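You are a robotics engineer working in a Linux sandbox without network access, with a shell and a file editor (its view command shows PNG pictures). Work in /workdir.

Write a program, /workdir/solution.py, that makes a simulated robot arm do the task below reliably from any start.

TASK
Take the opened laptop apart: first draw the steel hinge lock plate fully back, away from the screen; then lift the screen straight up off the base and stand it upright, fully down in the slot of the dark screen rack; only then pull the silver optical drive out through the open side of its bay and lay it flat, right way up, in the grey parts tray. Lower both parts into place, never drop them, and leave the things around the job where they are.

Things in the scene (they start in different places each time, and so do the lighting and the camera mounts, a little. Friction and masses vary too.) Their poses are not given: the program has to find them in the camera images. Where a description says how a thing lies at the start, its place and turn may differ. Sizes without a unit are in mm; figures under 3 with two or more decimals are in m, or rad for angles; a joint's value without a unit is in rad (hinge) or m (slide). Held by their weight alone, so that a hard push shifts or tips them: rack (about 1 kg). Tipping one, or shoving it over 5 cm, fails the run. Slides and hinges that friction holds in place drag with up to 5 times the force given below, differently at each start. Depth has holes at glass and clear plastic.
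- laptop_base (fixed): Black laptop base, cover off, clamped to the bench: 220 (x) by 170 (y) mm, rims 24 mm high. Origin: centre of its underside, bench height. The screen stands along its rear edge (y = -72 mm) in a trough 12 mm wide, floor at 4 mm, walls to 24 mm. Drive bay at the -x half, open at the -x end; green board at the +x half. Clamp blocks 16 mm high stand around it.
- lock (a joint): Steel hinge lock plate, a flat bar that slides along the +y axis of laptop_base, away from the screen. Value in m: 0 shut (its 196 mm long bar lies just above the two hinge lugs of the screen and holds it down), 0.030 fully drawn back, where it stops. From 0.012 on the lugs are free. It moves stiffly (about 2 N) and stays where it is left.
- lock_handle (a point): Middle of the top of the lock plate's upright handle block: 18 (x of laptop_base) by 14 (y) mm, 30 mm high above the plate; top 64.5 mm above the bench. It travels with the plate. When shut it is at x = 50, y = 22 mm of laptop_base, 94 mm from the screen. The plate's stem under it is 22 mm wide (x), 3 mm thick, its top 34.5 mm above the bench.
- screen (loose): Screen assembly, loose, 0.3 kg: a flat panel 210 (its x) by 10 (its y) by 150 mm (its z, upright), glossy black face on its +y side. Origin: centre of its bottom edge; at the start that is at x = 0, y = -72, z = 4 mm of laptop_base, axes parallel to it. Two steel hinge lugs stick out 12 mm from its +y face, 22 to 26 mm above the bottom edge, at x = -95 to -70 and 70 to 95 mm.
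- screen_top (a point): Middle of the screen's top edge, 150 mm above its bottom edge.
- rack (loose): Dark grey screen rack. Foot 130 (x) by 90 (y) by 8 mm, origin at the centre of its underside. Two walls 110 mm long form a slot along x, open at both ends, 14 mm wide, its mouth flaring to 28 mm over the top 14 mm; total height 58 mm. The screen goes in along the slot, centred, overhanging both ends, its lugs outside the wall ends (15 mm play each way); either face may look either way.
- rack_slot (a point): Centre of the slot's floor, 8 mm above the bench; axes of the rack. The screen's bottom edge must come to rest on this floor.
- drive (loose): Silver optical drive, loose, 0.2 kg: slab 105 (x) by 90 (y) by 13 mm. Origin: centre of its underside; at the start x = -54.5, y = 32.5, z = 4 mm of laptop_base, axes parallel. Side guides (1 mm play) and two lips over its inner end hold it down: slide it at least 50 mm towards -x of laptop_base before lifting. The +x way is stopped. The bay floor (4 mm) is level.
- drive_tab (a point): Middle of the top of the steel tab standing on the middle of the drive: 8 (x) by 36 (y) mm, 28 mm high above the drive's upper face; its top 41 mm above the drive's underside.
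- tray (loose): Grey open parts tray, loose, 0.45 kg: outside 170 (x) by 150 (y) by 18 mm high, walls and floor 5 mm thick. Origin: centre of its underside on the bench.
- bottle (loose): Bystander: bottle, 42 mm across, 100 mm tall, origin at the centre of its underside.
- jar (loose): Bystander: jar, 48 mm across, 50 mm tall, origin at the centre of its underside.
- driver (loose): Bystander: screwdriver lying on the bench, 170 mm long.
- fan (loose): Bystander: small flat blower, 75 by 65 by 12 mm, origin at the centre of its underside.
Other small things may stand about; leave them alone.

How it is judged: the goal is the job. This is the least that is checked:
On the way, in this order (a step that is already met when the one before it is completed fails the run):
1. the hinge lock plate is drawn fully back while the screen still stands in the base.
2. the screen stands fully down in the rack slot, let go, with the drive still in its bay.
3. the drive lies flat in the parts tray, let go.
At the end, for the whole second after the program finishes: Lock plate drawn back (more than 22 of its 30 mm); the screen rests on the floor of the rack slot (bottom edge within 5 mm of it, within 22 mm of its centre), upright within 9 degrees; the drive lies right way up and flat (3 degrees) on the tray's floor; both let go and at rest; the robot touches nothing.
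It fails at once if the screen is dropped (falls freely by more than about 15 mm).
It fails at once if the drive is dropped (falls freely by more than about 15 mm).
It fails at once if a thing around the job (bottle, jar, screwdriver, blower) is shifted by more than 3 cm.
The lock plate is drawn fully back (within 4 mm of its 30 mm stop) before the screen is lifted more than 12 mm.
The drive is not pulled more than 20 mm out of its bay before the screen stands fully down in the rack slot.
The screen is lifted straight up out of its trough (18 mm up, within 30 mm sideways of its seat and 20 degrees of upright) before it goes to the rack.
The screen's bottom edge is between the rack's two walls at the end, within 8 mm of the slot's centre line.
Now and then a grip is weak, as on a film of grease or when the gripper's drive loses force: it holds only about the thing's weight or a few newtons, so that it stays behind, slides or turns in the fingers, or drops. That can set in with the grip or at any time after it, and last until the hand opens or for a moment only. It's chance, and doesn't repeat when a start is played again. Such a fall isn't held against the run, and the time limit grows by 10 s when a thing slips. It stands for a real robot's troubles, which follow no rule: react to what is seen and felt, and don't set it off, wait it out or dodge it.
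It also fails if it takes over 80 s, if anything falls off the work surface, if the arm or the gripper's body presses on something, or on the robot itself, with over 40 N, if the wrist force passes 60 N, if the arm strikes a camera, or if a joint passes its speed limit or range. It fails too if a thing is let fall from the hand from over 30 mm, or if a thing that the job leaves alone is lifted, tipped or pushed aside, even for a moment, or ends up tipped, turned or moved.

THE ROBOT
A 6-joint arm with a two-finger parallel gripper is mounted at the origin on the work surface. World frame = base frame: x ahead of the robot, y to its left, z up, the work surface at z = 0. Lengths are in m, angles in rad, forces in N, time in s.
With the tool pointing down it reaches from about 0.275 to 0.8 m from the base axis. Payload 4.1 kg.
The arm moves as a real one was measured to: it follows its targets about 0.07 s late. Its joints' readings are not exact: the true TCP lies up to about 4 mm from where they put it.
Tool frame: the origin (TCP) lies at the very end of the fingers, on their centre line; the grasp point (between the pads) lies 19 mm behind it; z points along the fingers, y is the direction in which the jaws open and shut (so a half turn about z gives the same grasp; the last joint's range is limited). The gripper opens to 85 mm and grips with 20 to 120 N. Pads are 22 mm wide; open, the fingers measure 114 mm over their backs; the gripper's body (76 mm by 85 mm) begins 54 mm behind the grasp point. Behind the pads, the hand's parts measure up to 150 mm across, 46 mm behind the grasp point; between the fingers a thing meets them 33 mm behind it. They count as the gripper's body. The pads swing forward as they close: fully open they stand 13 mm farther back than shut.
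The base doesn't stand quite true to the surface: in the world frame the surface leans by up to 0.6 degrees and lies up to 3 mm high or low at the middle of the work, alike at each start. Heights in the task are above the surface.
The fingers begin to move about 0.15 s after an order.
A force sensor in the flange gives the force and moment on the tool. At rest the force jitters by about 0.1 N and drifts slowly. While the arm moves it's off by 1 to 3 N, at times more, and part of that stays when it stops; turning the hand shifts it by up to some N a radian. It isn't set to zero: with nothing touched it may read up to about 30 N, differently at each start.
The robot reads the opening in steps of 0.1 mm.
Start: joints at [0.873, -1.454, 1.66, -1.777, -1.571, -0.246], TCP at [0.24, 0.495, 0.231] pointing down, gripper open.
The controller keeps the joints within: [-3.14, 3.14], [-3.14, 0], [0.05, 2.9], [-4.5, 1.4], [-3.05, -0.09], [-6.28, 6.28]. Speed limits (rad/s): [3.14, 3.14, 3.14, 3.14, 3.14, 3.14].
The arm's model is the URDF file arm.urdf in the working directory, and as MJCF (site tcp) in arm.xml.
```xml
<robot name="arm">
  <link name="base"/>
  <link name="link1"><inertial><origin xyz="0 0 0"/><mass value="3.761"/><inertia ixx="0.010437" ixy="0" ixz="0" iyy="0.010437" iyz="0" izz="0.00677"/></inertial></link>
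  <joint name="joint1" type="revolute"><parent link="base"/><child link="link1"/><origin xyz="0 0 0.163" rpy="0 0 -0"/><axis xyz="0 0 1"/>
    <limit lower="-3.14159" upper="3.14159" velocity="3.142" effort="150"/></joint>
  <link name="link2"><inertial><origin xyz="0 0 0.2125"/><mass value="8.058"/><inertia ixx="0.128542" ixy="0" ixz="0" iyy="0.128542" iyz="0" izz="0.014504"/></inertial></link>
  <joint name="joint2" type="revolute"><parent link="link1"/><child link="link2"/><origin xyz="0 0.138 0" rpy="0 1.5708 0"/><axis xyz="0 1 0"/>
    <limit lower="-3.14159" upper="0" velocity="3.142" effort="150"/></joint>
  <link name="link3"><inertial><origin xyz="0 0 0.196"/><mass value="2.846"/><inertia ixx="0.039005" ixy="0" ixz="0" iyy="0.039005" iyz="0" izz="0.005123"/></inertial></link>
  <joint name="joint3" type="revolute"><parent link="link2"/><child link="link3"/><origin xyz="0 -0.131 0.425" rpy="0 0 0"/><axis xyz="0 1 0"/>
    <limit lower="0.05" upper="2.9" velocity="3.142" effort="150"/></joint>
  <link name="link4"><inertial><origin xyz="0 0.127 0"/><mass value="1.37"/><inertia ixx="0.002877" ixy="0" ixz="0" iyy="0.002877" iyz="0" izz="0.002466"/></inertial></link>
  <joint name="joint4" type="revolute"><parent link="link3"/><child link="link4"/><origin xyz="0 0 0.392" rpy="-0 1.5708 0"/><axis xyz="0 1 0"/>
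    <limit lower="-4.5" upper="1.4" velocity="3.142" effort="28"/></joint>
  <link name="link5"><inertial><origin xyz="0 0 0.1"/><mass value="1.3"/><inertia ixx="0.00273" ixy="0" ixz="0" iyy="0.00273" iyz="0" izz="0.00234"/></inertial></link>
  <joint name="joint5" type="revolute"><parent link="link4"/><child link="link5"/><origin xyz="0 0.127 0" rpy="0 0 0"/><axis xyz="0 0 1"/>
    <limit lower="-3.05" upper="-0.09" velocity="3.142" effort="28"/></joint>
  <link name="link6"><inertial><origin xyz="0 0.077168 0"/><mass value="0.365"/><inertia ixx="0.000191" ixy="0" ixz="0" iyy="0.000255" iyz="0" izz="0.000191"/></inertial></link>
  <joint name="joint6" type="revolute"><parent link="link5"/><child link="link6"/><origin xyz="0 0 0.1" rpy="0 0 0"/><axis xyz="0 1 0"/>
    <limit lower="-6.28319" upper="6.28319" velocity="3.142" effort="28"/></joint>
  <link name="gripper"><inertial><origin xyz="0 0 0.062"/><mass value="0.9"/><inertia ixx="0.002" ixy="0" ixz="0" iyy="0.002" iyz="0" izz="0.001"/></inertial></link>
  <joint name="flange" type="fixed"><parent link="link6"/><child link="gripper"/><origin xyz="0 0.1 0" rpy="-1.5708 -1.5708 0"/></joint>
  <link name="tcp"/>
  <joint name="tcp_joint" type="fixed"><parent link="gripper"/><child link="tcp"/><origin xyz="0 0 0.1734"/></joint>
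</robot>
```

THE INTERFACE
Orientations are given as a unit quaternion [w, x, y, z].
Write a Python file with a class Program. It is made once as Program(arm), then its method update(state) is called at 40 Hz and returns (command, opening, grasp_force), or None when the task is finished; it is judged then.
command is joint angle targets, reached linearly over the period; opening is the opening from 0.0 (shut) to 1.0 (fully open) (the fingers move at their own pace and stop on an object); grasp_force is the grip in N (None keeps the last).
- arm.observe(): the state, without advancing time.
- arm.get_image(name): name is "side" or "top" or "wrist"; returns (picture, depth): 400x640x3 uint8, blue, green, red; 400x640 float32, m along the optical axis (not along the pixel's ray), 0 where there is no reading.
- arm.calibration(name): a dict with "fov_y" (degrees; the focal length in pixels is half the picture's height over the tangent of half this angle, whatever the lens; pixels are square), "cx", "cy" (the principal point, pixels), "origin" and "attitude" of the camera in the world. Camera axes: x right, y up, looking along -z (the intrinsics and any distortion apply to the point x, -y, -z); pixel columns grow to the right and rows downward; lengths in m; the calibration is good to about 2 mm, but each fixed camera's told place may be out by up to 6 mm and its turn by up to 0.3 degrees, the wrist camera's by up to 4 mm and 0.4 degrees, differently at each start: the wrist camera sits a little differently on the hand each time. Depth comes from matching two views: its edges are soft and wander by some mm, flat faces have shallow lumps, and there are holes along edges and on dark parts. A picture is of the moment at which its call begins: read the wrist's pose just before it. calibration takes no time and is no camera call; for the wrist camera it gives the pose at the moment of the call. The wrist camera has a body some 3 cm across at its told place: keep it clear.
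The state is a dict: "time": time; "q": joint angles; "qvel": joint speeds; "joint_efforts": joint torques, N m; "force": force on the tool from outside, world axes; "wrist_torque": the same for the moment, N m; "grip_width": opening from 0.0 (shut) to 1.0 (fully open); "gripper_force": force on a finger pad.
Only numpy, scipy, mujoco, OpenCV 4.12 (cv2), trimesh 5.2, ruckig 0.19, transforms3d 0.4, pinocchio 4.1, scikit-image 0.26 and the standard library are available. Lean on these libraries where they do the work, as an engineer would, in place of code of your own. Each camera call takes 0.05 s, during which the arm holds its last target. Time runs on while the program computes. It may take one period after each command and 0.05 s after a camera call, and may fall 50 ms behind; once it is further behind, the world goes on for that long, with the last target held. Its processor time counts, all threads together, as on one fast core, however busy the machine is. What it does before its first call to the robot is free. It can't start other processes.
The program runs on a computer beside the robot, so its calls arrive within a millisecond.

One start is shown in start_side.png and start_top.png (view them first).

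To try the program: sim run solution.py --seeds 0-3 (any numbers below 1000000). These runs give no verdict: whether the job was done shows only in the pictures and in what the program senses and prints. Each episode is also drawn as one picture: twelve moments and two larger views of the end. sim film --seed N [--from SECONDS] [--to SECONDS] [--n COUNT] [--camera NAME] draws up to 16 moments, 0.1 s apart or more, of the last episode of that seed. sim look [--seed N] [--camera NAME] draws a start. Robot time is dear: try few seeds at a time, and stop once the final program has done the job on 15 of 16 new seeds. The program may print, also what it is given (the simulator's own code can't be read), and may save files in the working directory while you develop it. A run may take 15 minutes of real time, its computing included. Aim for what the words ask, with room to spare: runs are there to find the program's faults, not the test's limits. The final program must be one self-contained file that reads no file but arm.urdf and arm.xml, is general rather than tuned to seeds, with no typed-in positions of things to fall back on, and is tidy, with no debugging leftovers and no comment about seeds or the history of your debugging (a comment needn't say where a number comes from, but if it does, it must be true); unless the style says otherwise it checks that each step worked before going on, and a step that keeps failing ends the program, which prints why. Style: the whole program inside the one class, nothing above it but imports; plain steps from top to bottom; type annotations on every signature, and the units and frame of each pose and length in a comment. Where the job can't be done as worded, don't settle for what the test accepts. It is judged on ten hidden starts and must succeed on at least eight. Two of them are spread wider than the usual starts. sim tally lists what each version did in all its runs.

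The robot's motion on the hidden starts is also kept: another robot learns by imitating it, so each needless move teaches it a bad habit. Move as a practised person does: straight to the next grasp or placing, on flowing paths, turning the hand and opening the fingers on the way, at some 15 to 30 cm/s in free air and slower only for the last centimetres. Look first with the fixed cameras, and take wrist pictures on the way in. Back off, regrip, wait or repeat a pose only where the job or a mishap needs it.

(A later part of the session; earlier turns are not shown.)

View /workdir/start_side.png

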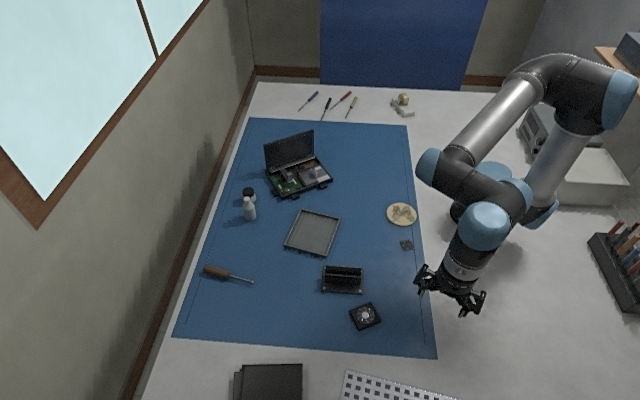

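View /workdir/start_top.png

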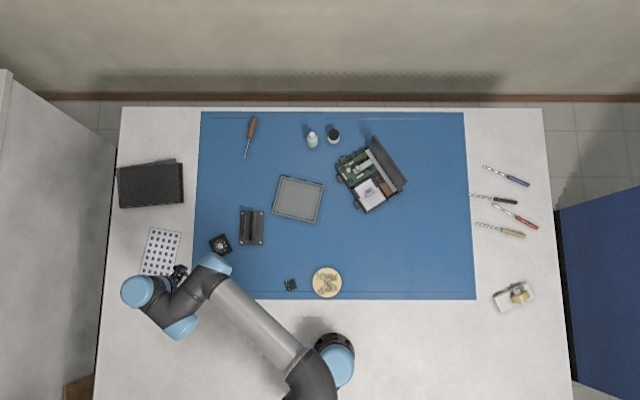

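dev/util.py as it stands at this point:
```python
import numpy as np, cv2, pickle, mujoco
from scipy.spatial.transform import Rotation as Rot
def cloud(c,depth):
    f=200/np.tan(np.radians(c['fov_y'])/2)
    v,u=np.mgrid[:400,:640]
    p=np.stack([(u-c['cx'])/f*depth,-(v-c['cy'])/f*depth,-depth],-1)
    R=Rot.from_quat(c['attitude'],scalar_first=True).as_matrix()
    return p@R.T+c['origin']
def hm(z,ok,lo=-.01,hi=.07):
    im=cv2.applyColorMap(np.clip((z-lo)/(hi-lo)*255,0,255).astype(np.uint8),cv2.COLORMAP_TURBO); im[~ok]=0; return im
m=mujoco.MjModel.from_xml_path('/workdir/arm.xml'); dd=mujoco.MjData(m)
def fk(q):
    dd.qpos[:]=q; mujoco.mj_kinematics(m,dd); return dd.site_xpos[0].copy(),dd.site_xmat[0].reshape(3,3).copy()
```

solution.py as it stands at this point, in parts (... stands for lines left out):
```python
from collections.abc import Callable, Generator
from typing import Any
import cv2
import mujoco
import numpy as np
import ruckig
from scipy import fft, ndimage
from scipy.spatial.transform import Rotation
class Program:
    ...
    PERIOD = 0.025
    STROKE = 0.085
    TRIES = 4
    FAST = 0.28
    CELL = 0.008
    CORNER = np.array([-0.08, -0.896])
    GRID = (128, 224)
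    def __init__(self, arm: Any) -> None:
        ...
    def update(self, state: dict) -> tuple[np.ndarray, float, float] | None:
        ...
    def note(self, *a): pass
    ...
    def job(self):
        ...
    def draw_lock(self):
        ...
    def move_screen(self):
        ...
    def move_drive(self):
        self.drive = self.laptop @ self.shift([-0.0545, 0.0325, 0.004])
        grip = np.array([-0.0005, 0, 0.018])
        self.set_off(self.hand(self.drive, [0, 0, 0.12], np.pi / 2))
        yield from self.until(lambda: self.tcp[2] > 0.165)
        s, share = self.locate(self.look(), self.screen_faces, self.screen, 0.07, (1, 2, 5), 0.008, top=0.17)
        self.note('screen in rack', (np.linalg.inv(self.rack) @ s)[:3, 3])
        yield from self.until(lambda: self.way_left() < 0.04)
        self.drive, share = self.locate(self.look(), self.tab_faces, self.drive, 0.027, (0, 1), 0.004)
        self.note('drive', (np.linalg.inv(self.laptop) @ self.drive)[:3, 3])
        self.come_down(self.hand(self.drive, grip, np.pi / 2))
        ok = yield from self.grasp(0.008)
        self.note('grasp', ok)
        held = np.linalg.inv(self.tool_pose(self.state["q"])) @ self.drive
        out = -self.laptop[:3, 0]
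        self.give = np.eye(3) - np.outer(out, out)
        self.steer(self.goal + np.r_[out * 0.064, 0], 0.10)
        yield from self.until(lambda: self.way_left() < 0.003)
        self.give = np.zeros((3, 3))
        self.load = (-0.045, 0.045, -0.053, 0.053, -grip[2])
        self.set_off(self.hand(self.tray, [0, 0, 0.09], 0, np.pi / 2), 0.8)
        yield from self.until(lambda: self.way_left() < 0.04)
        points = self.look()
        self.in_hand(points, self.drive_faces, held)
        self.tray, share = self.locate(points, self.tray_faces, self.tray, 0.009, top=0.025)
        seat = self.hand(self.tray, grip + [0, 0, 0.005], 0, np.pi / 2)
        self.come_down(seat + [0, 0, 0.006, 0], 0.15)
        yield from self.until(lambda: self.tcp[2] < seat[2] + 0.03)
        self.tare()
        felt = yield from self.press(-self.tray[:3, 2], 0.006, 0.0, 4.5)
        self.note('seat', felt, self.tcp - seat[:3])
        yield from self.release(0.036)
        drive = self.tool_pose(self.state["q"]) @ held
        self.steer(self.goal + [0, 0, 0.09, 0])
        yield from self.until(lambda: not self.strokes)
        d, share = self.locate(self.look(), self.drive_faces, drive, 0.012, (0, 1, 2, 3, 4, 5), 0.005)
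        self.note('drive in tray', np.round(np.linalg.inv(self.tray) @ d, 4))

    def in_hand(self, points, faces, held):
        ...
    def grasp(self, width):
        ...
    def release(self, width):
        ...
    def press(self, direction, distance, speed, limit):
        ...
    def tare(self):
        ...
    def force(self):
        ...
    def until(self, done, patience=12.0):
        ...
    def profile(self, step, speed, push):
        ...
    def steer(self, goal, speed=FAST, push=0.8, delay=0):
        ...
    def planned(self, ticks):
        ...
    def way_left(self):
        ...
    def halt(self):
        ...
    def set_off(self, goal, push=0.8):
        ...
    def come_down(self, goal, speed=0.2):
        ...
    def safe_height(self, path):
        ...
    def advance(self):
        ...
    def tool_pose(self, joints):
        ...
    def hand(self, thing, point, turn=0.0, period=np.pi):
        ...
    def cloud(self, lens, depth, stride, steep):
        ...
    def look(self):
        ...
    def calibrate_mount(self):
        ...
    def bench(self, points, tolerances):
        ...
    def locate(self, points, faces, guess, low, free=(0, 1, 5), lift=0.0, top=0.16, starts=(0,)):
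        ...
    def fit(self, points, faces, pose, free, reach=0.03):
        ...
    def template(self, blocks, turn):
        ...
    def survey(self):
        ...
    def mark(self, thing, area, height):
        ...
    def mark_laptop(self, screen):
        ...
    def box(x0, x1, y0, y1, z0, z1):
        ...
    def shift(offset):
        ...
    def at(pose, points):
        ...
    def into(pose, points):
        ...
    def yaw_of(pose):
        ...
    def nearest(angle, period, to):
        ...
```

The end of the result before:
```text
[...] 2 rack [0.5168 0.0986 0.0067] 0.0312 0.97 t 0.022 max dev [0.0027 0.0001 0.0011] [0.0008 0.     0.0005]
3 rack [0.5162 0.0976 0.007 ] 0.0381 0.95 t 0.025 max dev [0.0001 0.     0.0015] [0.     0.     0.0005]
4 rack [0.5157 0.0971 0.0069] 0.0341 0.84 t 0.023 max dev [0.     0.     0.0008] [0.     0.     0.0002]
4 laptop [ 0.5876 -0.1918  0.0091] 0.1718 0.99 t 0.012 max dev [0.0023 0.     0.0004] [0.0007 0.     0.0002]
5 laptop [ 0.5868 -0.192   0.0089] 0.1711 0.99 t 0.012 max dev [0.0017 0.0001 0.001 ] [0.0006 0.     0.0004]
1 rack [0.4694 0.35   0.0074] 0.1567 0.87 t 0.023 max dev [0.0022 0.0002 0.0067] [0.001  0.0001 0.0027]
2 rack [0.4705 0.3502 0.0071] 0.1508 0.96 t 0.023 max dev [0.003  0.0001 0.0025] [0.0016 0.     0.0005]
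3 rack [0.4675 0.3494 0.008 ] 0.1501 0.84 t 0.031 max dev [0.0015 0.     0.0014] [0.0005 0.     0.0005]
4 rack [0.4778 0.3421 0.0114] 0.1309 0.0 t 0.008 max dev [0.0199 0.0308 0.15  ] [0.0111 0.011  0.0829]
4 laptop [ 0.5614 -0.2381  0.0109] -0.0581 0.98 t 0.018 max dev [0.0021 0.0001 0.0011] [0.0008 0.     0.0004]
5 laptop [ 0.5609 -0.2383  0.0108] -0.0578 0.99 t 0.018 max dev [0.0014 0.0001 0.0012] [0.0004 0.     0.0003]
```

```bash
cd /workdir; cat > dev/wrap.txt <<'E'

import pickle as _pk
np.set_printoptions(precision=4,suppress=True,linewidth=200)
class _Arm:
    def __init__(s,a,D): s.a=a; s.D=D
    def observe(s): return s.a.observe()
    def calibration(s,n): return s.a.calibration(n)
    def get_image(s,n):
        st=s.a.observe(); c=s.a.calibration(n); r=s.a.get_image(n)
        if n=='wrist': s.D['w'].append((c,)+tuple(r)+(st,))
        else: s.D.setdefault(n,(c,)+tuple(r))
        return r
_P=Program
class Program(_P):
    def __init__(s,arm):
        s.D={'w':[],'log':[]}; super().__init__(_Arm(arm,s.D))
    def note(s,*a): print('%.2f'%s.state['time'],*[np.round(x,4) if isinstance(x,float) else x for x in a])
    def update(s,st):
        try: r=super().update(st)
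        except Exception:
            import traceback; print(traceback.format_exc()); r=None
        s.D['log'].append(dict(st,tcp=s.tcp.copy(),cmd=s.planned(0),op=s.opening,zero=s.zero))
        if r is None or st['time']>78:
            fn='/workdir/data/r_%d.pkl'%int(abs(s.D['top'][0]['origin'][0]*1e7)%1e6); _pk.dump(s.D,open(fn,'wb')); print(fn); return None
        return r
E
cat > dev/run.sh <<'E'
cd /workdir; cat solution.py dev/wrap.txt $2 > dev/dbg.py; sim run dev/dbg.py --seeds $1
E
bash dev/run.sh 0-1
```

```text
seed 0: ran (20.32 s)
  peaks (forces smoothed over 0.04 s; joint_speed as a share of its limit): {'wrist_N': 14.43, 'joint_speed': 0.45}
  printed:
    0.00 mount [ 0.0026 -0.0009 -0.    ] -0.0015 1.0
    0.00 laptop [ 0.516 -0.196] -0.524 0.16273952 0.34906945
    0.00 rack [0.668 0.188] 3.011 0.09584393 0.29215118
    0.00 tray [0.564 0.036] 2.356 0.04506309 0.21621415
    3.00 locate [-0.001   0.0055  0.0088] -0.0375 0.9927
    4.25 grasp True
    5.20 lock True [0.0501 0.0511 0.043  1.    ]
    6.15 locate [-0.0012  0.0003  0.0004] -0.0 0.9263
    6.15 locate [-0.0003 -0.0005  0.0003] 0.0022 0.9953
    6.15 travel [-0.0011  0.0296  0.0004] [-0.     -0.0726  0.0043]
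    7.28 grasp True
    7.58 in hand [-0.      0.     -0.0001] [-0.      0.0011  0.    ] 0.9951
    9.28 in hand [-0.      0.     -0.0002] [ 0.     -0.0002 -0.    ] 0.9971
    9.28 locate [ 0.0045 -0.0024  0.0073] -0.0242 0.9201
    10.95 seat True [-0.0001 -0.     -0.0009]
    11.62 locate [ 0.0003  0.0018 -0.0013] -0.001 0.9875
    11.62 screen in rack [-0.     -0.0018  0.0067]
    13.18 locate [-0.0032 -0.0008 -0.    ] -0.0 0.9375
    13.18 drive [-0.0568  0.0302  0.004 ]
    14.62 grasp True
    16.75 in hand [ 0.      0.     -0.0008] [-0.      0.0043  0.    ] 0.9973
    16.75 locate [-0.0034  0.0034  0.0072] 0.0283 0.8988
    17.93 seat True [-0.0002 -0.      0.0005]
    18.98 locate [-0.0016  0.0016 -0.0005] 0.0058 0.7653
    18.98 drive in tray [[-1.      0.0058 -0.0011  0.0016]
     [-0.0058 -1.     -0.0003 -0.    ]
     [-0.0011 -0.0003  1.      0.0048]
     [ 0.      0.      0.      1.    ]]
    /workdir/data/r_542164.pkl
seed 1: ran (21.05 s)
  peaks (forces smoothed over 0.04 s; joint_speed as a share of its limit): {'wrist_N': 15.3, 'joint_speed': 0.32}
  printed:
    0.00 mount [0.002 0.003 0.   ] -0.0018 0.967
    0.00 laptop [ 0.572 -0.132] 0.131 0.17846133 0.34825817
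    0.00 rack [0.628 0.132] 3.011 0.14269733 0.2582507
    0.00 tray [0.476 0.372] 0.131 0.042495865 0.2334857
    2.77 locate [0.0015 0.0047 0.0086] -0.0801 0.984
    4.03 grasp True
    5.00 lock True [0.0502 0.0513 0.0431 1.    ]
    5.95 locate [ 0.0004 -0.0005  0.0001] -0.0 0.98
    5.95 locate [ 0.     -0.0004  0.0001] -0.0003 0.9733
    5.95 travel [0.0004 0.0295 0.0001] [-0.     -0.0724  0.0041]
    7.08 grasp True
    7.38 in hand [-0.      0.     -0.0012] [-0.    -0.001 -0.   ] 0.9957
    8.55 in hand [ 0.      0.     -0.0012] [ 0.     -0.0011  0.    ] 0.9965
    8.55 locate [ 0.0039 -0.0039  0.0073] 0.1174 0.9053
    10.22 seat True [-0.0001 -0.     -0.0004]
    10.90 locate [ 0.      0.0011 -0.0015] 0.0013 0.9868
    10.90 screen in rack [-0.     -0.0011  0.0065]
    12.15 locate [-0.0002  0.0024 -0.0003] -0.0 0.6711
    12.15 drive [-0.0545  0.0349  0.0037]
    13.60 grasp True
    16.68 in hand [ 0.      0.     -0.0012] [0.     0.0031 0.    ] 0.932
    16.68 locate [0.0049 0.0001 0.006 ] -0.0114 0.6468
    18.65 seat True [-0.0001 -0.0001 -0.0001]
    19.70 locate [-0.0006 -0.0023 -0.0007] 0.0027 0.7953
    19.70 drive in tray [[ 1.     -0.0027  0.0044 -0.0011]
     [ 0.0027  1.     -0.0016 -0.0022]
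     [-0.0044  0.0016  1.      0.004 ]
     [ 0.      0.      0.      1.    ]]
    /workdir/data/r_358943.pkl
seed 0 drawn, picture: /workdir/pics/film_10_0.png
seed 1 drawn, picture: /workdir/pics/film_10_1.png
2 run
```

View /workdir/pics/film_10_1.png

```bash
cd /workdir/dev; cat > pl.py <<'E'
from util import *
import sys
d=pickle.load(open(f'../data/r_{sys.argv[1]}.pkl','rb')); L=d['log']
t=np.array([s['time'] for s in L]); g=lambda k:np.array([s[k] for s in L])
t0,t1=(float(sys.argv[2]),float(sys.argv[3])) if len(sys.argv)>3 else (0,t[-1])
W=1700
def panel(ys,lo,hi,name,H=200):
    im=np.full((H,W,3),255,np.uint8)
    for x in np.arange(np.ceil(t0),t1): u=int((x-t0)/(t1-t0)*W); cv2.line(im,(u,0),(u,H),(220,220,220)); cv2.putText(im,'%d'%x,(u,H-3),0,.4,(0,0,0))
    v=int(H*hi/(hi-lo)); cv2.line(im,(0,v),(W,v),(200,200,200)); cv2.line(im,(0,0),(W,0),(0,0,0))
    for w in d['w']: u=int((w[3]['time']-t0)/(t1-t0)*W); cv2.line(im,(u,0),(u,15),(255,0,255),2)
    for y,c in zip(ys,((0,0,255),(0,160,0),(255,0,0),(0,0,0))): cv2.polylines(im,[np.c_[(t-t0)/(t1-t0)*W,(hi-y)/(hi-lo)*H].astype(np.int32)],0,c,1,cv2.LINE_AA)
    cv2.putText(im,f'{name} [{lo},{hi}]',(5,28),0,.5,(0,0,0)); return im
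P=g('tcp'); V=np.gradient(P,t,axis=0); F=g('force')-g('force')[0]; T=g('wrist_torque')-g('wrist_torque')[0]
cv2.imwrite('../m.png',np.vstack([panel([np.linalg.norm(V[:,:2],axis=1),np.linalg.norm(V,axis=1),V[:,2]],-.3,.4,'vxy,v,vz'),panel([P[:,2]],0,.25,'z'),panel(F.T,-20,20,'F',300),panel(T.T,-2,2,'T'),panel([g('grip_width')*85,g('gripper_force')],0,90,'width,gf')]))
for n in sys.argv[4:]:
    for s in L:
        if t0<=s['time']<=t1: print('%.3f'%s['time'],np.round(s['tcp']*1e3,1),np.round((s['cmd'][:3]-s['tcp'])*1e3,1),np.round(s['force']-s['zero'],1),round(s['grip_width']*85,1),round(s['gripper_force'],1))
E
python pl.py 358943
python - <<'E'
from util import *
d=pickle.load(open('../data/r_358943.pkl','rb'))
im=[w[1] for w in d['w']]; print(len(im)); cv2.imwrite('../m2.png',np.vstack([np.hstack(im[i:i+3]) for i in(0,3,6)]))
E
```

View /workdir/m.png

View /workdir/m2.png

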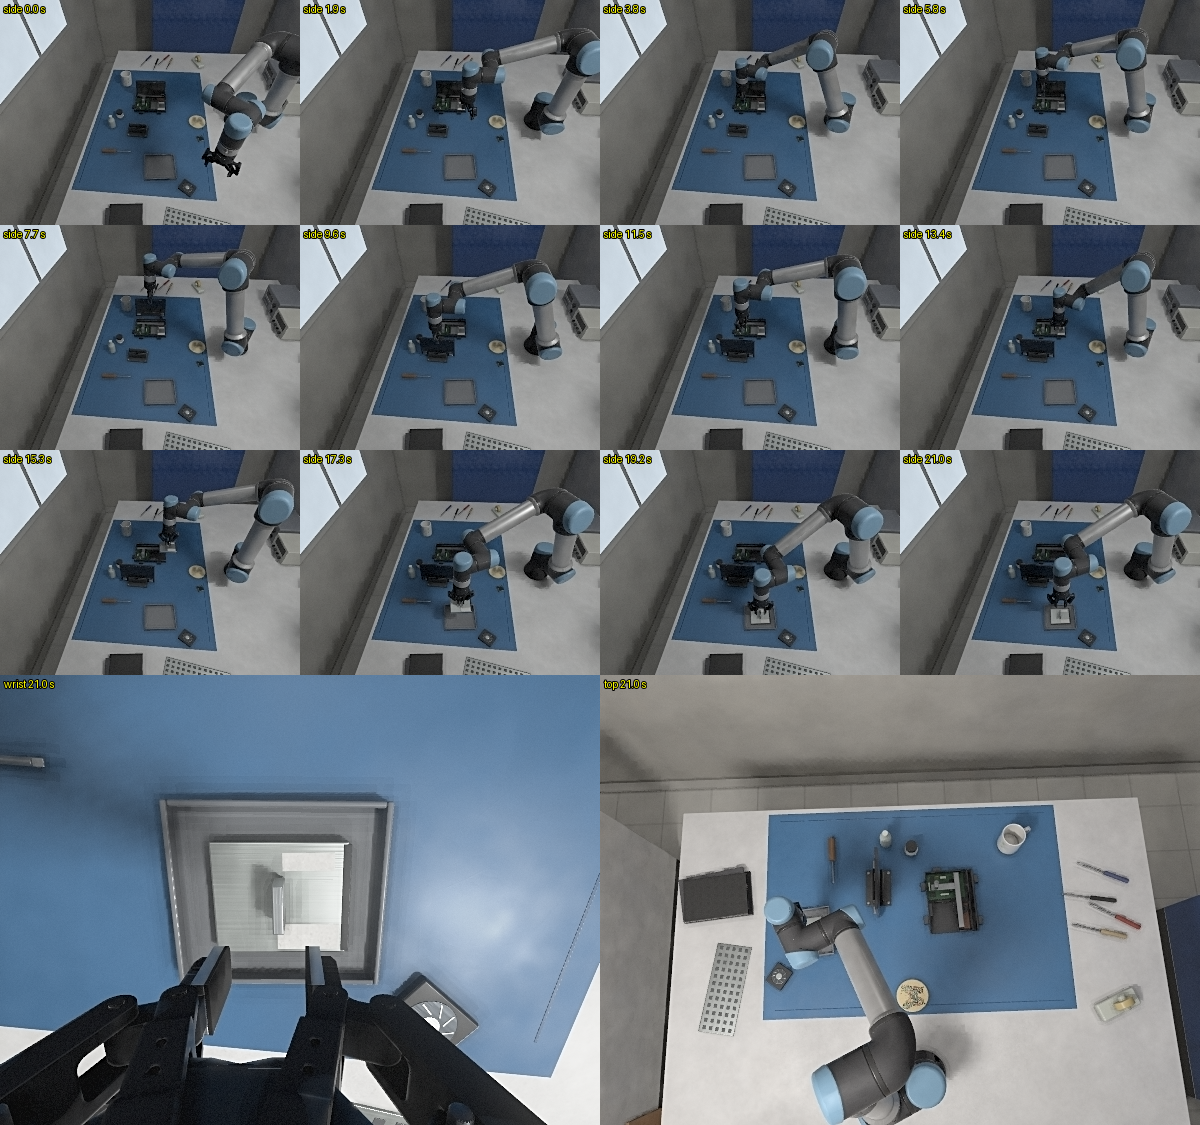

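```text
9
```

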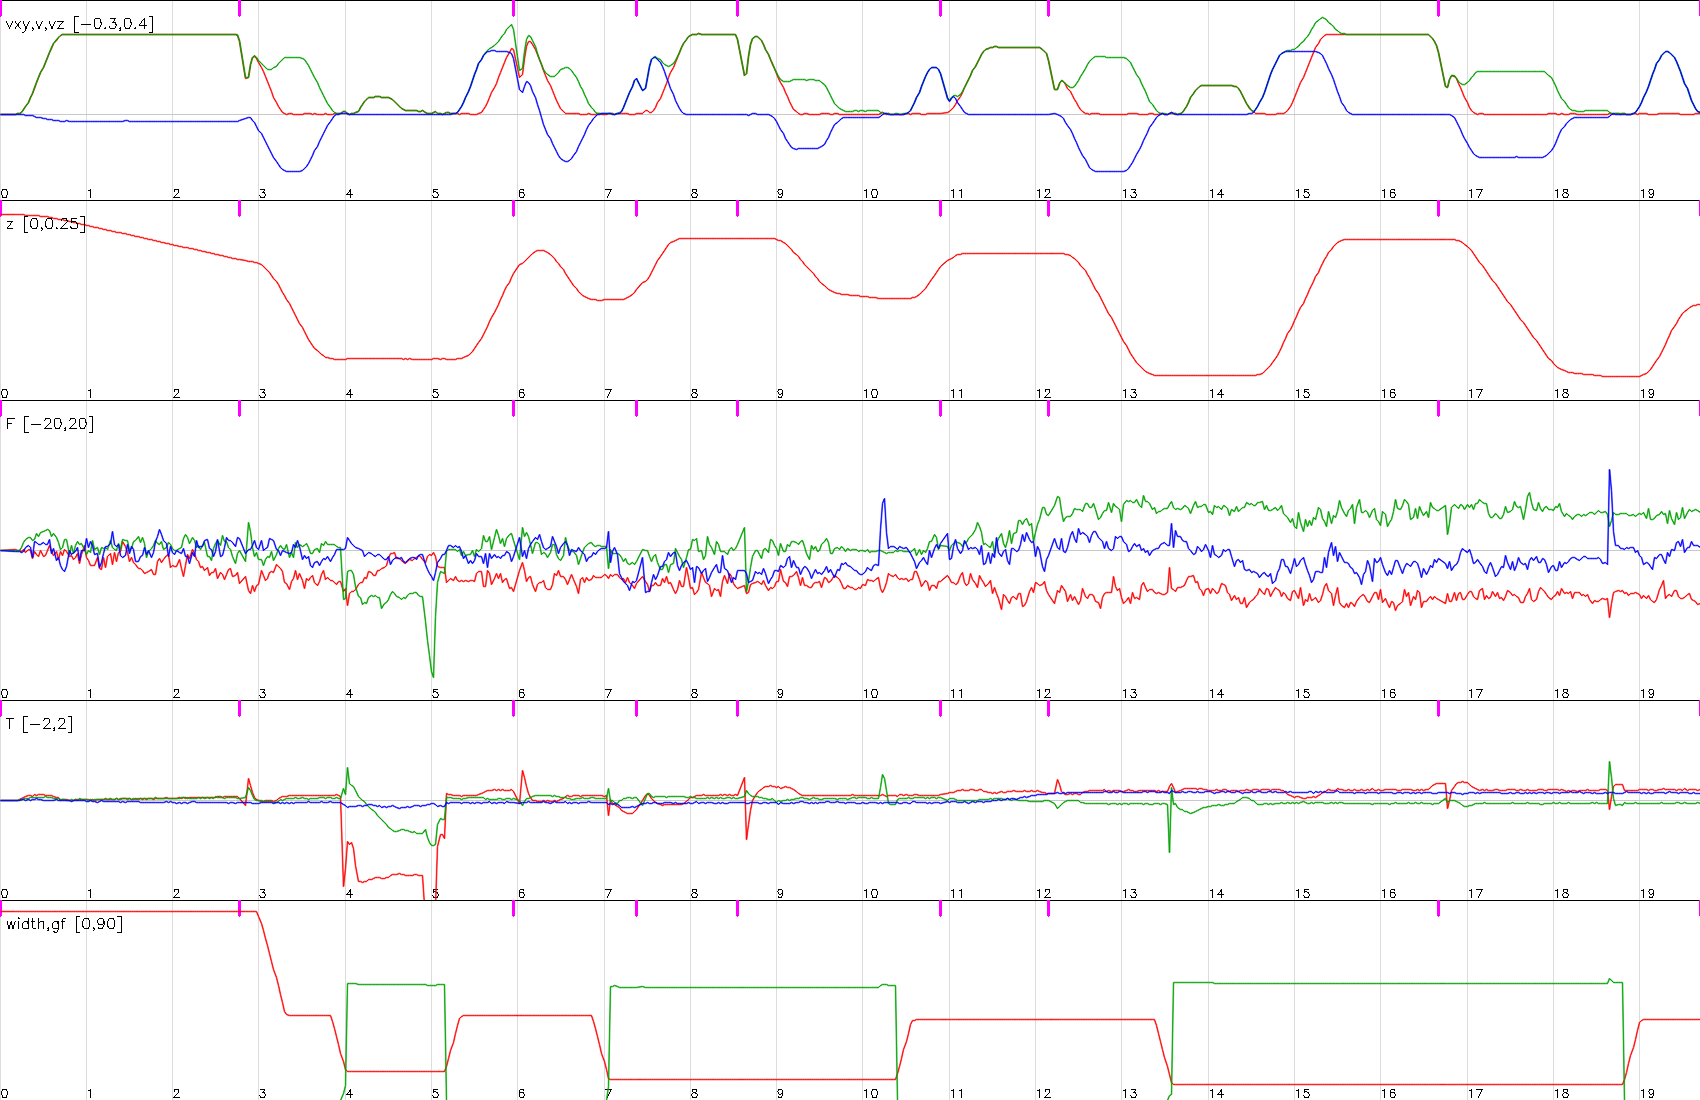

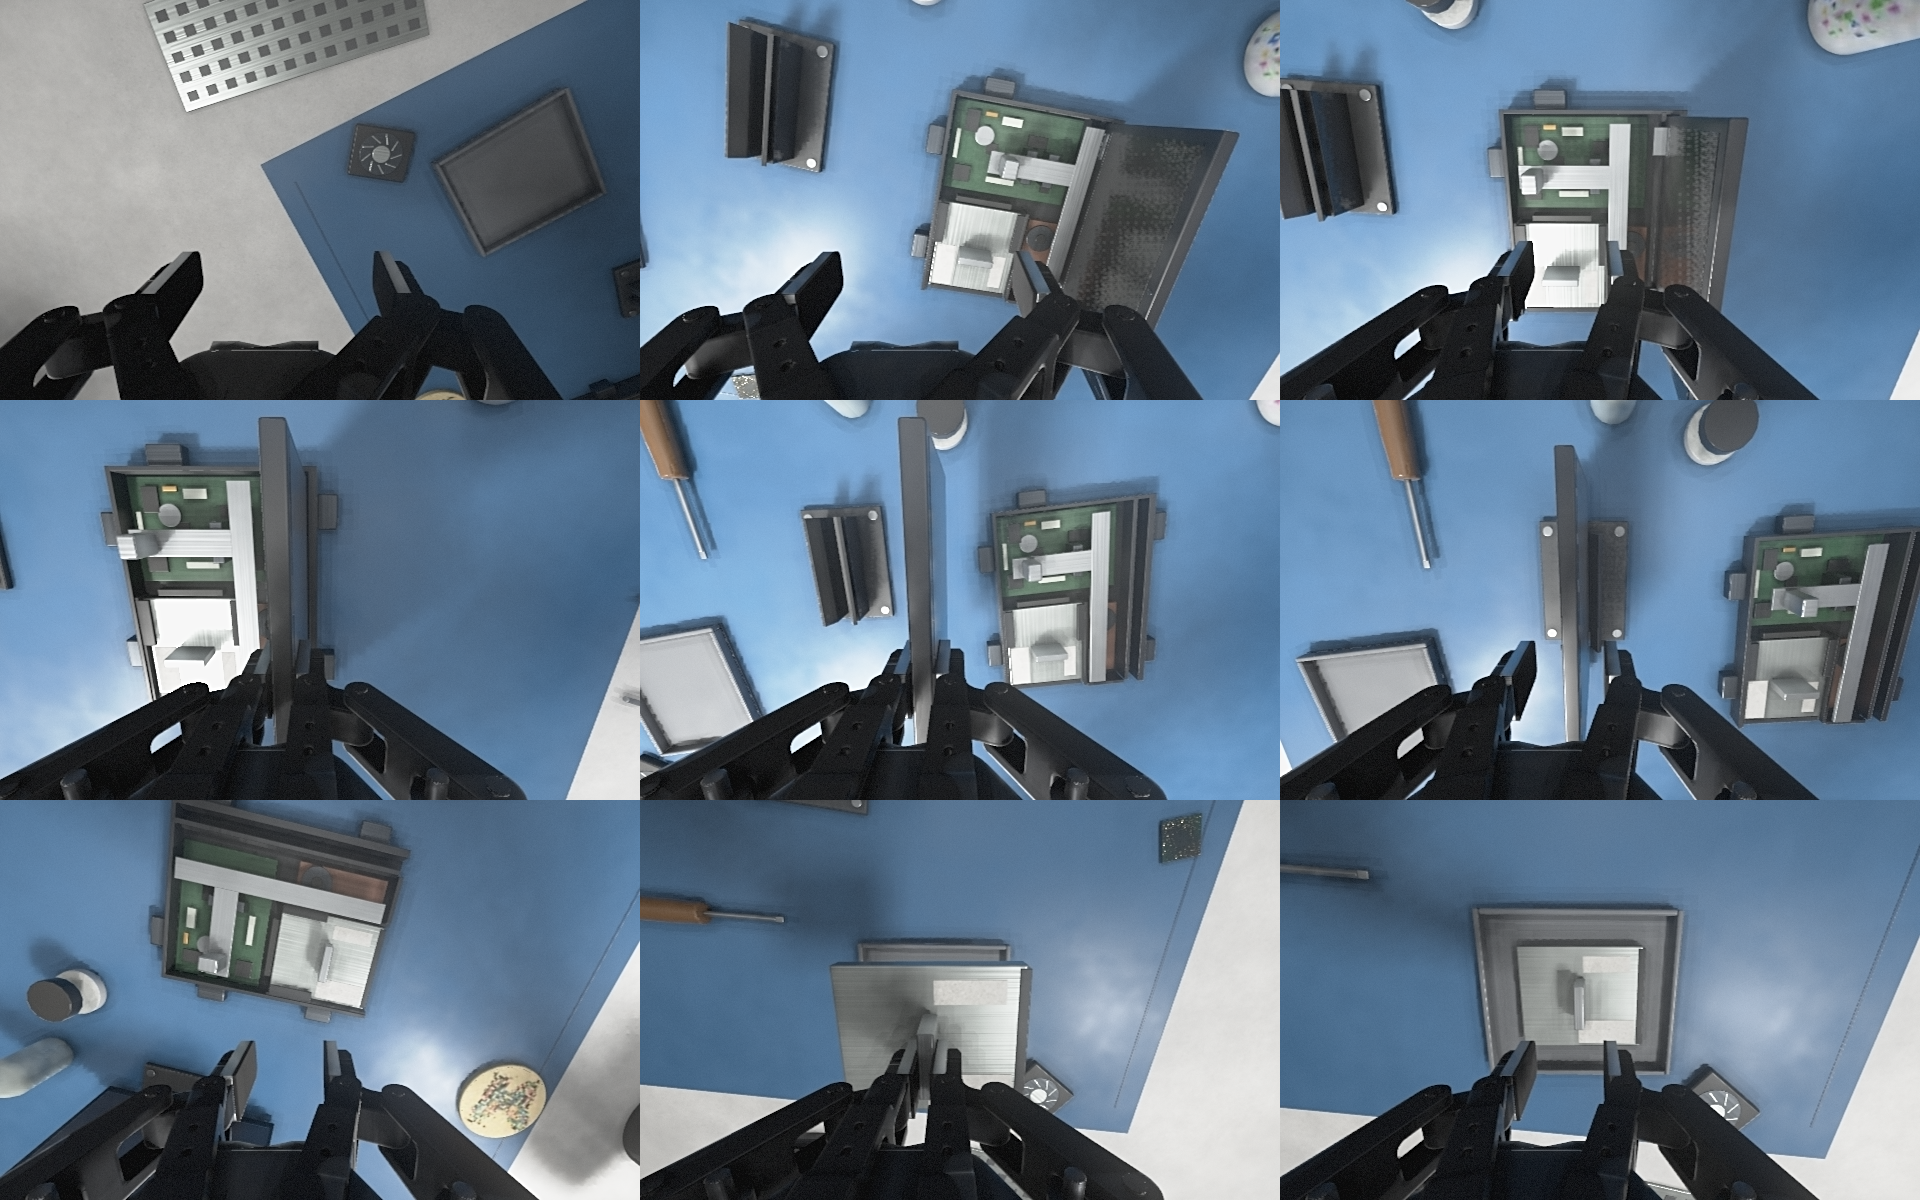

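```bash
cd /workdir; python - <<'E'
s=open('solution.py').read()
s=s.replace("""        yield from self.until(lambda: self.way_left() < 0.04)
        points = self.look()
        self.in_hand(points, self.drive""","""        yield from self.until(lambda: self.way_left() < 0.012)
        points = self.look()
        self.in_hand(points, self.drive""").replace("np.round(np.linalg.inv(self.tray) @ d, 4))","(np.linalg.inv(self.tray) @ d)[:3,3])")
open('solution.py','w').write(s)
s=open('dev/wrap.txt').read()
s=s.replace("_pk.dump(s.D,open(fn,'wb')); print(fn)","fn=fn.replace('.pkl','.pkl'); _pk.dump(s.D,open(fn,'wb')); print(fn, 'weak ticks',[round(x['time'],2) for a,x in zip(s.D['log'][:-14],s.D['log'][14:]) if a['op']==0 and x['op']==0 and x['gripper_force']<35][::8])")
open('dev/wrap.txt','w').write(s)
E
bash dev/run.sh 2-9 | grep -v -E "mount| laptop \[| rack \[0| tray \[0.[3-9]|printed|drawn"
```

```text
seed 2: ran (21.52 s)
  peaks (forces smoothed over 0.04 s; joint_speed as a share of its limit): {'wrist_N': 16.85, 'joint_speed': 0.25}
    3.15 locate [-0.0071  0.001   0.0065] -0.0027 0.99
    4.40 grasp True
    5.55 lock True [0.0501 0.0533 0.0432 1.    ]
    6.53 locate [-0.0004  0.0003 -0.0001] -0.0 0.9459
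    6.53 locate [-0.      0.     -0.0001] 0.0034 0.998
    6.53 travel [-0.0003  0.0304 -0.0001] [ 0.     -0.072   0.0039]
    7.67 grasp True
    7.97 in hand [ 0.     -0.     -0.0003] [ 0.     -0.0022  0.    ] 0.9978
    9.78 in hand [ 0.      0.     -0.0001] [ 0.     -0.0005 -0.    ] 0.9964
    9.78 locate [-0.0042  0.0003  0.0032] -0.0621 0.9422
    11.40 seat True [-0.0001 -0.0001  0.0005]
    12.10 locate [-0.      0.0007  0.0001] -0.0032 0.9877
    12.10 screen in rack [-0.      0.0007  0.0081]
    13.75 locate [-0.0018 -0.0012 -0.0003] -0.0 0.4762
    13.75 drive [-0.0564  0.0315  0.0037]
    15.20 grasp True
    17.88 in hand [-0.      0.     -0.0001] [0.     0.0001 0.    ] 0.9927
    17.88 locate [-0.0089 -0.0009  0.0046] 0.0522 0.8528
    19.12 seat True [-0.0002 -0.     -0.0002]
    20.18 locate [-0.0025  0.0026 -0.0002] -0.0009 0.7567
    20.18 drive in tray [ 0.002  -0.0025  0.0044]
    /workdir/data/r_471839.pkl weak ticks [7.65]
seed 3: ran (21.07 s)
  peaks (forces smoothed over 0.04 s; joint_speed as a share of its limit): {'wrist_N': 15.76, 'joint_speed': 0.55}
    0.00 rack [ 0.66 -0.02] 0.262 0.09559974 0.29744345
    3.08 locate [-0.0031  0.0103  0.0113] -0.0025 0.9687
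    4.30 grasp True
    5.25 lock True [0.05   0.0509 0.0431 1.    ]
    6.20 locate [-0.001  -0.0011  0.0002] -0.0 0.9355
    6.20 locate [-0.0002 -0.0006  0.0002] 0.0012 0.946
    6.20 travel [-0.0007  0.0287  0.0002] [-0.     -0.0726  0.0042]
    7.33 grasp True
    7.62 in hand [ 0.      0.     -0.0016] [ 0.     -0.0018  0.    ] 0.9993
    8.70 in hand [ 0.      0.     -0.0015] [ 0.     -0.0018  0.    ] 0.9979
    8.70 locate [-0.0049  0.0033  0.0103] -0.0324 0.9513
    10.38 seat True [-0.0001  0.     -0.0005]
    11.03 locate [-0.0002  0.0009 -0.0018] -0.0029 0.9848
    11.03 screen in rack [-0.      0.0009  0.0062]
    12.10 locate [-0.001  -0.0014  0.0001] -0.0 0.871
    12.10 drive [-0.0551  0.0309  0.0041]
    13.53 grasp True
    16.77 in hand [-0.      0.     -0.0019] [0.     0.0043 0.    ] 0.9947
    16.77 locate [-0.0037  0.0071  0.0083] -0.0032 0.7065
    18.68 seat True [-0.0002 -0.0001  0.0004]
    19.73 locate [-0.001  -0.0011 -0.0012] -0.005 0.8467
    19.73 drive in tray [-0.0018  0.0007  0.004 ]
    /workdir/data/r_612608.pkl weak ticks [7.3]
seed 4: ran (22.38 s, 0.06 s of it while the program computed)
  peaks (forces smoothed over 0.04 s; joint_speed as a share of its limit): {'wrist_N': 18.31, 'joint_speed': 0.34}
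    3.23 locate [ 0.0004 -0.0023  0.002 ] 0.1203 0.9947
    4.51 grasp True
    5.68 lock True [0.05   0.0532 0.043  1.    ]
    6.68 locate [-0.0002  0.0005  0.0004] -0.0 0.9794
    6.68 locate [0.     0.0002 0.0005] -0.0003 0.9947
    6.68 travel [-0.0002  0.0305  0.0004] [-0.     -0.0718  0.0045]
    7.88 grasp True
    8.18 in hand [-0.     0.     0.001] [ 0.     -0.0019  0.    ] 0.998
    9.58 in hand [-0.      0.      0.0011] [ 0.     -0.0017  0.    ] 0.9933
    9.58 locate [0.0012 0.0019 0.0005] 0.0706 0.9219
    11.28 seat True [-0.0002 -0.     -0.0002]
    11.98 locate [0.0001 0.0009 0.0006] -0.0016 0.9851
    11.98 screen in rack [ 0.     -0.0009  0.0086]
    13.23 locate [ 0.0025  0.001  -0.0004] -0.0 0.5918
    13.23 drive [-0.052   0.0335  0.0036]
    14.71 grasp True
    17.96 in hand [-0.    -0.     0.001] [-0.      0.0002  0.    ] 0.996
    17.96 locate [ 0.005  -0.0002 -0.0011] 0.0698 0.4321
    19.98 seat True [-0.0001 -0.     -0.0001]
    21.03 locate [-0.002   0.0012  0.0005] 0.0082 0.828
    21.03 drive in tray [-0.0006  0.002   0.0053]
    /workdir/data/r_384461.pkl weak ticks [7.86]
seed 5: ran (22.61 s, 0.06 s of it while the program computed)
  peaks (forces smoothed over 0.04 s; joint_speed as a share of its limit): {'wrist_N': 16.21, 'joint_speed': 0.28}
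    3.38 locate [0.0042 0.0048 0.0084] 0.0681 0.9633
    4.63 grasp True
    5.63 lock True [0.05   0.0514 0.043  1.    ]
    6.58 locate [-0.0017 -0.0012 -0.    ] 0.0 0.9406
    6.58 locate [-0.0003 -0.0005 -0.0001] 0.0007 0.9487
    6.58 travel [-0.0007  0.0281 -0.0001] [-0.     -0.0725  0.0039]
    7.71 grasp True
    8.01 in hand [ 0.      0.     -0.0018] [-0.     -0.0015 -0.    ] 0.9958
    10.56 in hand [ 0.     -0.     -0.0071] [ 0.     -0.0087 -0.    ] 0.9977
    10.56 locate [-0.0022 -0.0072  0.0045] 0.0397 0.9196
    11.76 seat True [-0.0002 -0.0001  0.0055]
    12.41 locate [-0.0002  0.0012 -0.0016] -0.0044 0.9881
    12.41 screen in rack [-0.      0.0013  0.0064]
    14.76 locate [ 0.0004 -0.0029  0.    ] 0.0 0.8772
    14.76 drive [-0.0525  0.0303  0.004 ]
    16.21 grasp True
    19.01 in hand [-0.     -0.     -0.0017] [0.     0.0052 0.    ] 0.9973
    19.01 locate [-0.0009 -0.0029  0.005 ] -0.0327 0.883
    20.21 seat True [ 0.     -0.      0.0007]
    21.26 locate [-0.002   0.001  -0.0009] -0.0 0.7667
    21.26 drive in tray [-0.0021  0.0008  0.0047]
    /workdir/data/r_476294.pkl weak ticks [7.68]
seed 6: ran (22.8 s)
  peaks (forces smoothed over 0.04 s; joint_speed as a share of its limit): {'wrist_N': 16.94, 'joint_speed': 0.4}
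    3.15 locate [-0.003   0.0058  0.0107] 0.0711 0.99
    4.40 grasp True
    5.42 lock True [0.0501 0.0518 0.0431 1.    ]
    6.38 locate [-0.0006 -0.0007  0.0003] -0.0 0.9505
    6.38 locate [-0.     -0.0003  0.0003] -0.0003 0.9933
    6.38 travel [-0.0005  0.0292  0.0003] [-0.     -0.0723  0.0043]
    7.50 grasp True
    7.80 in hand [ 0.      0.     -0.0004] [0.     0.0007 0.    ] 0.995
    10.18 in hand [-0.      0.     -0.0005] [ 0.     -0.0004 -0.    ] 0.9949
    10.18 locate [-0.0076 -0.006   0.0076] 0.013 0.9299
    11.82 seat True [-0.0001 -0.0001 -0.0005]
    12.50 locate [-0.0002  0.0012 -0.001 ] -0.0004 0.9866
    14.70 locate [-0.0008 -0.0004 -0.    ] -0.0 0.8333
    14.70 drive [-0.0553  0.032   0.004 ]
    16.12 grasp True
    19.23 in hand [-0.     -0.     -0.0009] [ 0.     0.004 -0.   ] 0.9987
    19.23 locate [-0.0013 -0.0036  0.008 ] -0.0462 0.9182
    20.40 seat True [-0.0001 -0.0001  0.0004]
    21.45 locate [-0.0015 -0.0016 -0.0008] 0.0016 0.7787
    21.45 drive in tray [-0.0023 -0.0007  0.0045]
    /workdir/data/r_745116.pkl weak ticks [7.47]
seed 7: ran (21.85 s)
  peaks (forces smoothed over 0.04 s; joint_speed as a share of its limit): {'wrist_N': 17.23, 'joint_speed': 0.3}
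    3.00 locate [-0.0086  0.0041  0.009 ] 0.0417 0.992
    4.25 grasp True
    5.30 lock True [0.0501 0.0522 0.0432 1.    ]
    6.25 locate [-0.0003 -0.0001 -0.0001] -0.0 0.9612
    6.25 locate [ 0. -0. -0.] -0.0019 0.9927
    6.25 travel [-0.0003  0.0299 -0.0001] [-0.    -0.072  0.004]
    7.38 grasp True
    7.67 in hand [ 0.     -0.     -0.0007] [ 0.      0.0011 -0.    ] 0.9972
    8.97 in hand [-0.      0.     -0.0008] [ 0.      0.0006 -0.    ] 0.9993
    8.97 locate [-0.0083 -0.002   0.0071] 0.0405 0.9308
    10.62 seat True [-0.     -0.0001  0.    ]
    11.30 locate [-0.      0.0009 -0.0008] 0.0015 0.9886
    11.30 screen in rack [-0.      0.0009  0.0072]
    12.50 locate [-0.0027  0.0019 -0.0007] -0.0 0.4898
    12.50 drive [-0.0568  0.0349  0.0033]
    13.95 grasp True
    17.48 in hand [-0.     -0.     -0.0006] [-0.  0. -0.] 0.974
    17.48 locate [-0.006  -0.001   0.0055] -0.0418 0.7009
    19.45 seat True [-0.     -0.0001  0.    ]
    20.50 locate [-0.0007 -0.0028 -0.0004] -0.0013 0.7827
    20.50 drive in tray [-0.0028 -0.0012  0.0045]
    /workdir/data/r_349319.pkl weak ticks [7.35]
seed 8: ran (21.8 s, 0.05 s of it while the program computed)
  peaks (forces smoothed over 0.04 s; joint_speed as a share of its limit): {'wrist_N': 16.13, 'joint_speed': 0.33}
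    3.25 locate [-0.0004  0.0118  0.0101] -0.0617 0.976
    4.50 grasp True
    5.55 lock True [0.05   0.0521 0.0433 1.    ]
    6.50 locate [-0.0003 -0.0015 -0.0002] -0.0 0.9464
    6.50 locate [ 0.     -0.0003 -0.0002] -0.0009 0.9693
    6.50 travel [-0.0004  0.0285 -0.0002] [ 0.     -0.0723  0.0038]
    7.62 grasp True
    7.92 in hand [-0.      0.     -0.0017] [ 0.     -0.0006 -0.    ] 0.9929
    9.28 in hand [-0.     -0.     -0.0016] [ 0.     -0.0007 -0.    ] 0.9942
    9.28 locate [0.0068 0.0035 0.0079] -0.0368 0.929
    10.88 seat True [-0.0001 -0.      0.0002]
    11.55 locate [ 0.      0.0005 -0.0013] -0.0022 0.9797
    11.55 screen in rack [-0.      0.0005  0.0067]
    12.78 locate [ 0.0024 -0.0012 -0.0003] -0.0 0.5763
    12.78 drive [-0.0522  0.0312  0.0037]
    14.22 grasp True
    17.40 in hand [-0.     -0.     -0.0013] [ 0.      0.0025 -0.    ] 0.9967
    17.40 locate [0.0021 0.0121 0.0071] -0.0165 0.7232
    19.40 seat True [-0.0001 -0.     -0.0003]
    20.45 locate [-0.002   0.0014 -0.0007] 0.0043 0.7847
    20.45 drive in tray [-0.002   0.0017  0.0038]
    /workdir/data/r_671981.pkl weak ticks [7.6]
seed 9: ran (22.55 s)
  peaks (forces smoothed over 0.04 s; joint_speed as a share of its limit): {'wrist_N': 17.46, 'joint_speed': 0.21}
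    2.88 locate [-0.0038 -0.0027  0.0085] 0.0763 0.9947
    4.12 grasp True
    5.17 lock True [0.05   0.0523 0.0432 1.    ]
    6.12 locate [-0.0017 -0.0002  0.0001] 0.0 0.9596
    6.12 locate [ 0.     -0.0002  0.0001] 0.0026 0.994
    6.12 travel [-0.0017  0.0302  0.0001] [-0.     -0.0722  0.0041]
    7.25 grasp True
    7.55 in hand [-0.      0.     -0.0006] [ 0.     -0.0002 -0.    ] 0.9971
    9.82 in hand [-0.     -0.     -0.0006] [ 0.     -0.0002 -0.    ] 0.9964
    9.82 locate [-0.0037 -0.0066  0.0051] 0.0119 0.9127
    11.45 seat True [-0.0001 -0.0001  0.0001]
    12.12 locate [-0.0001  0.0009 -0.0006] -0.0031 0.9874
    14.35 locate [-0.0037 -0.0004  0.0005] -0.0 0.8226
    14.35 drive [-0.0582  0.0329  0.0046]
    15.80 grasp True
    18.85 in hand [-0.     0.    -0.001] [ 0.      0.0027 -0.    ] 0.9973
    18.85 locate [ 0.0003 -0.0011  0.0063] -0.0218 0.8436
    20.15 seat True [-0.0001 -0.0001  0.0005]
    21.20 locate [-0.0012 -0.002  -0.0009] -0.0024 0.84
    21.20 drive in tray [-0.0014  0.0018  0.0045]
    /workdir/data/r_471626.pkl weak ticks [7.22]
8 run
```

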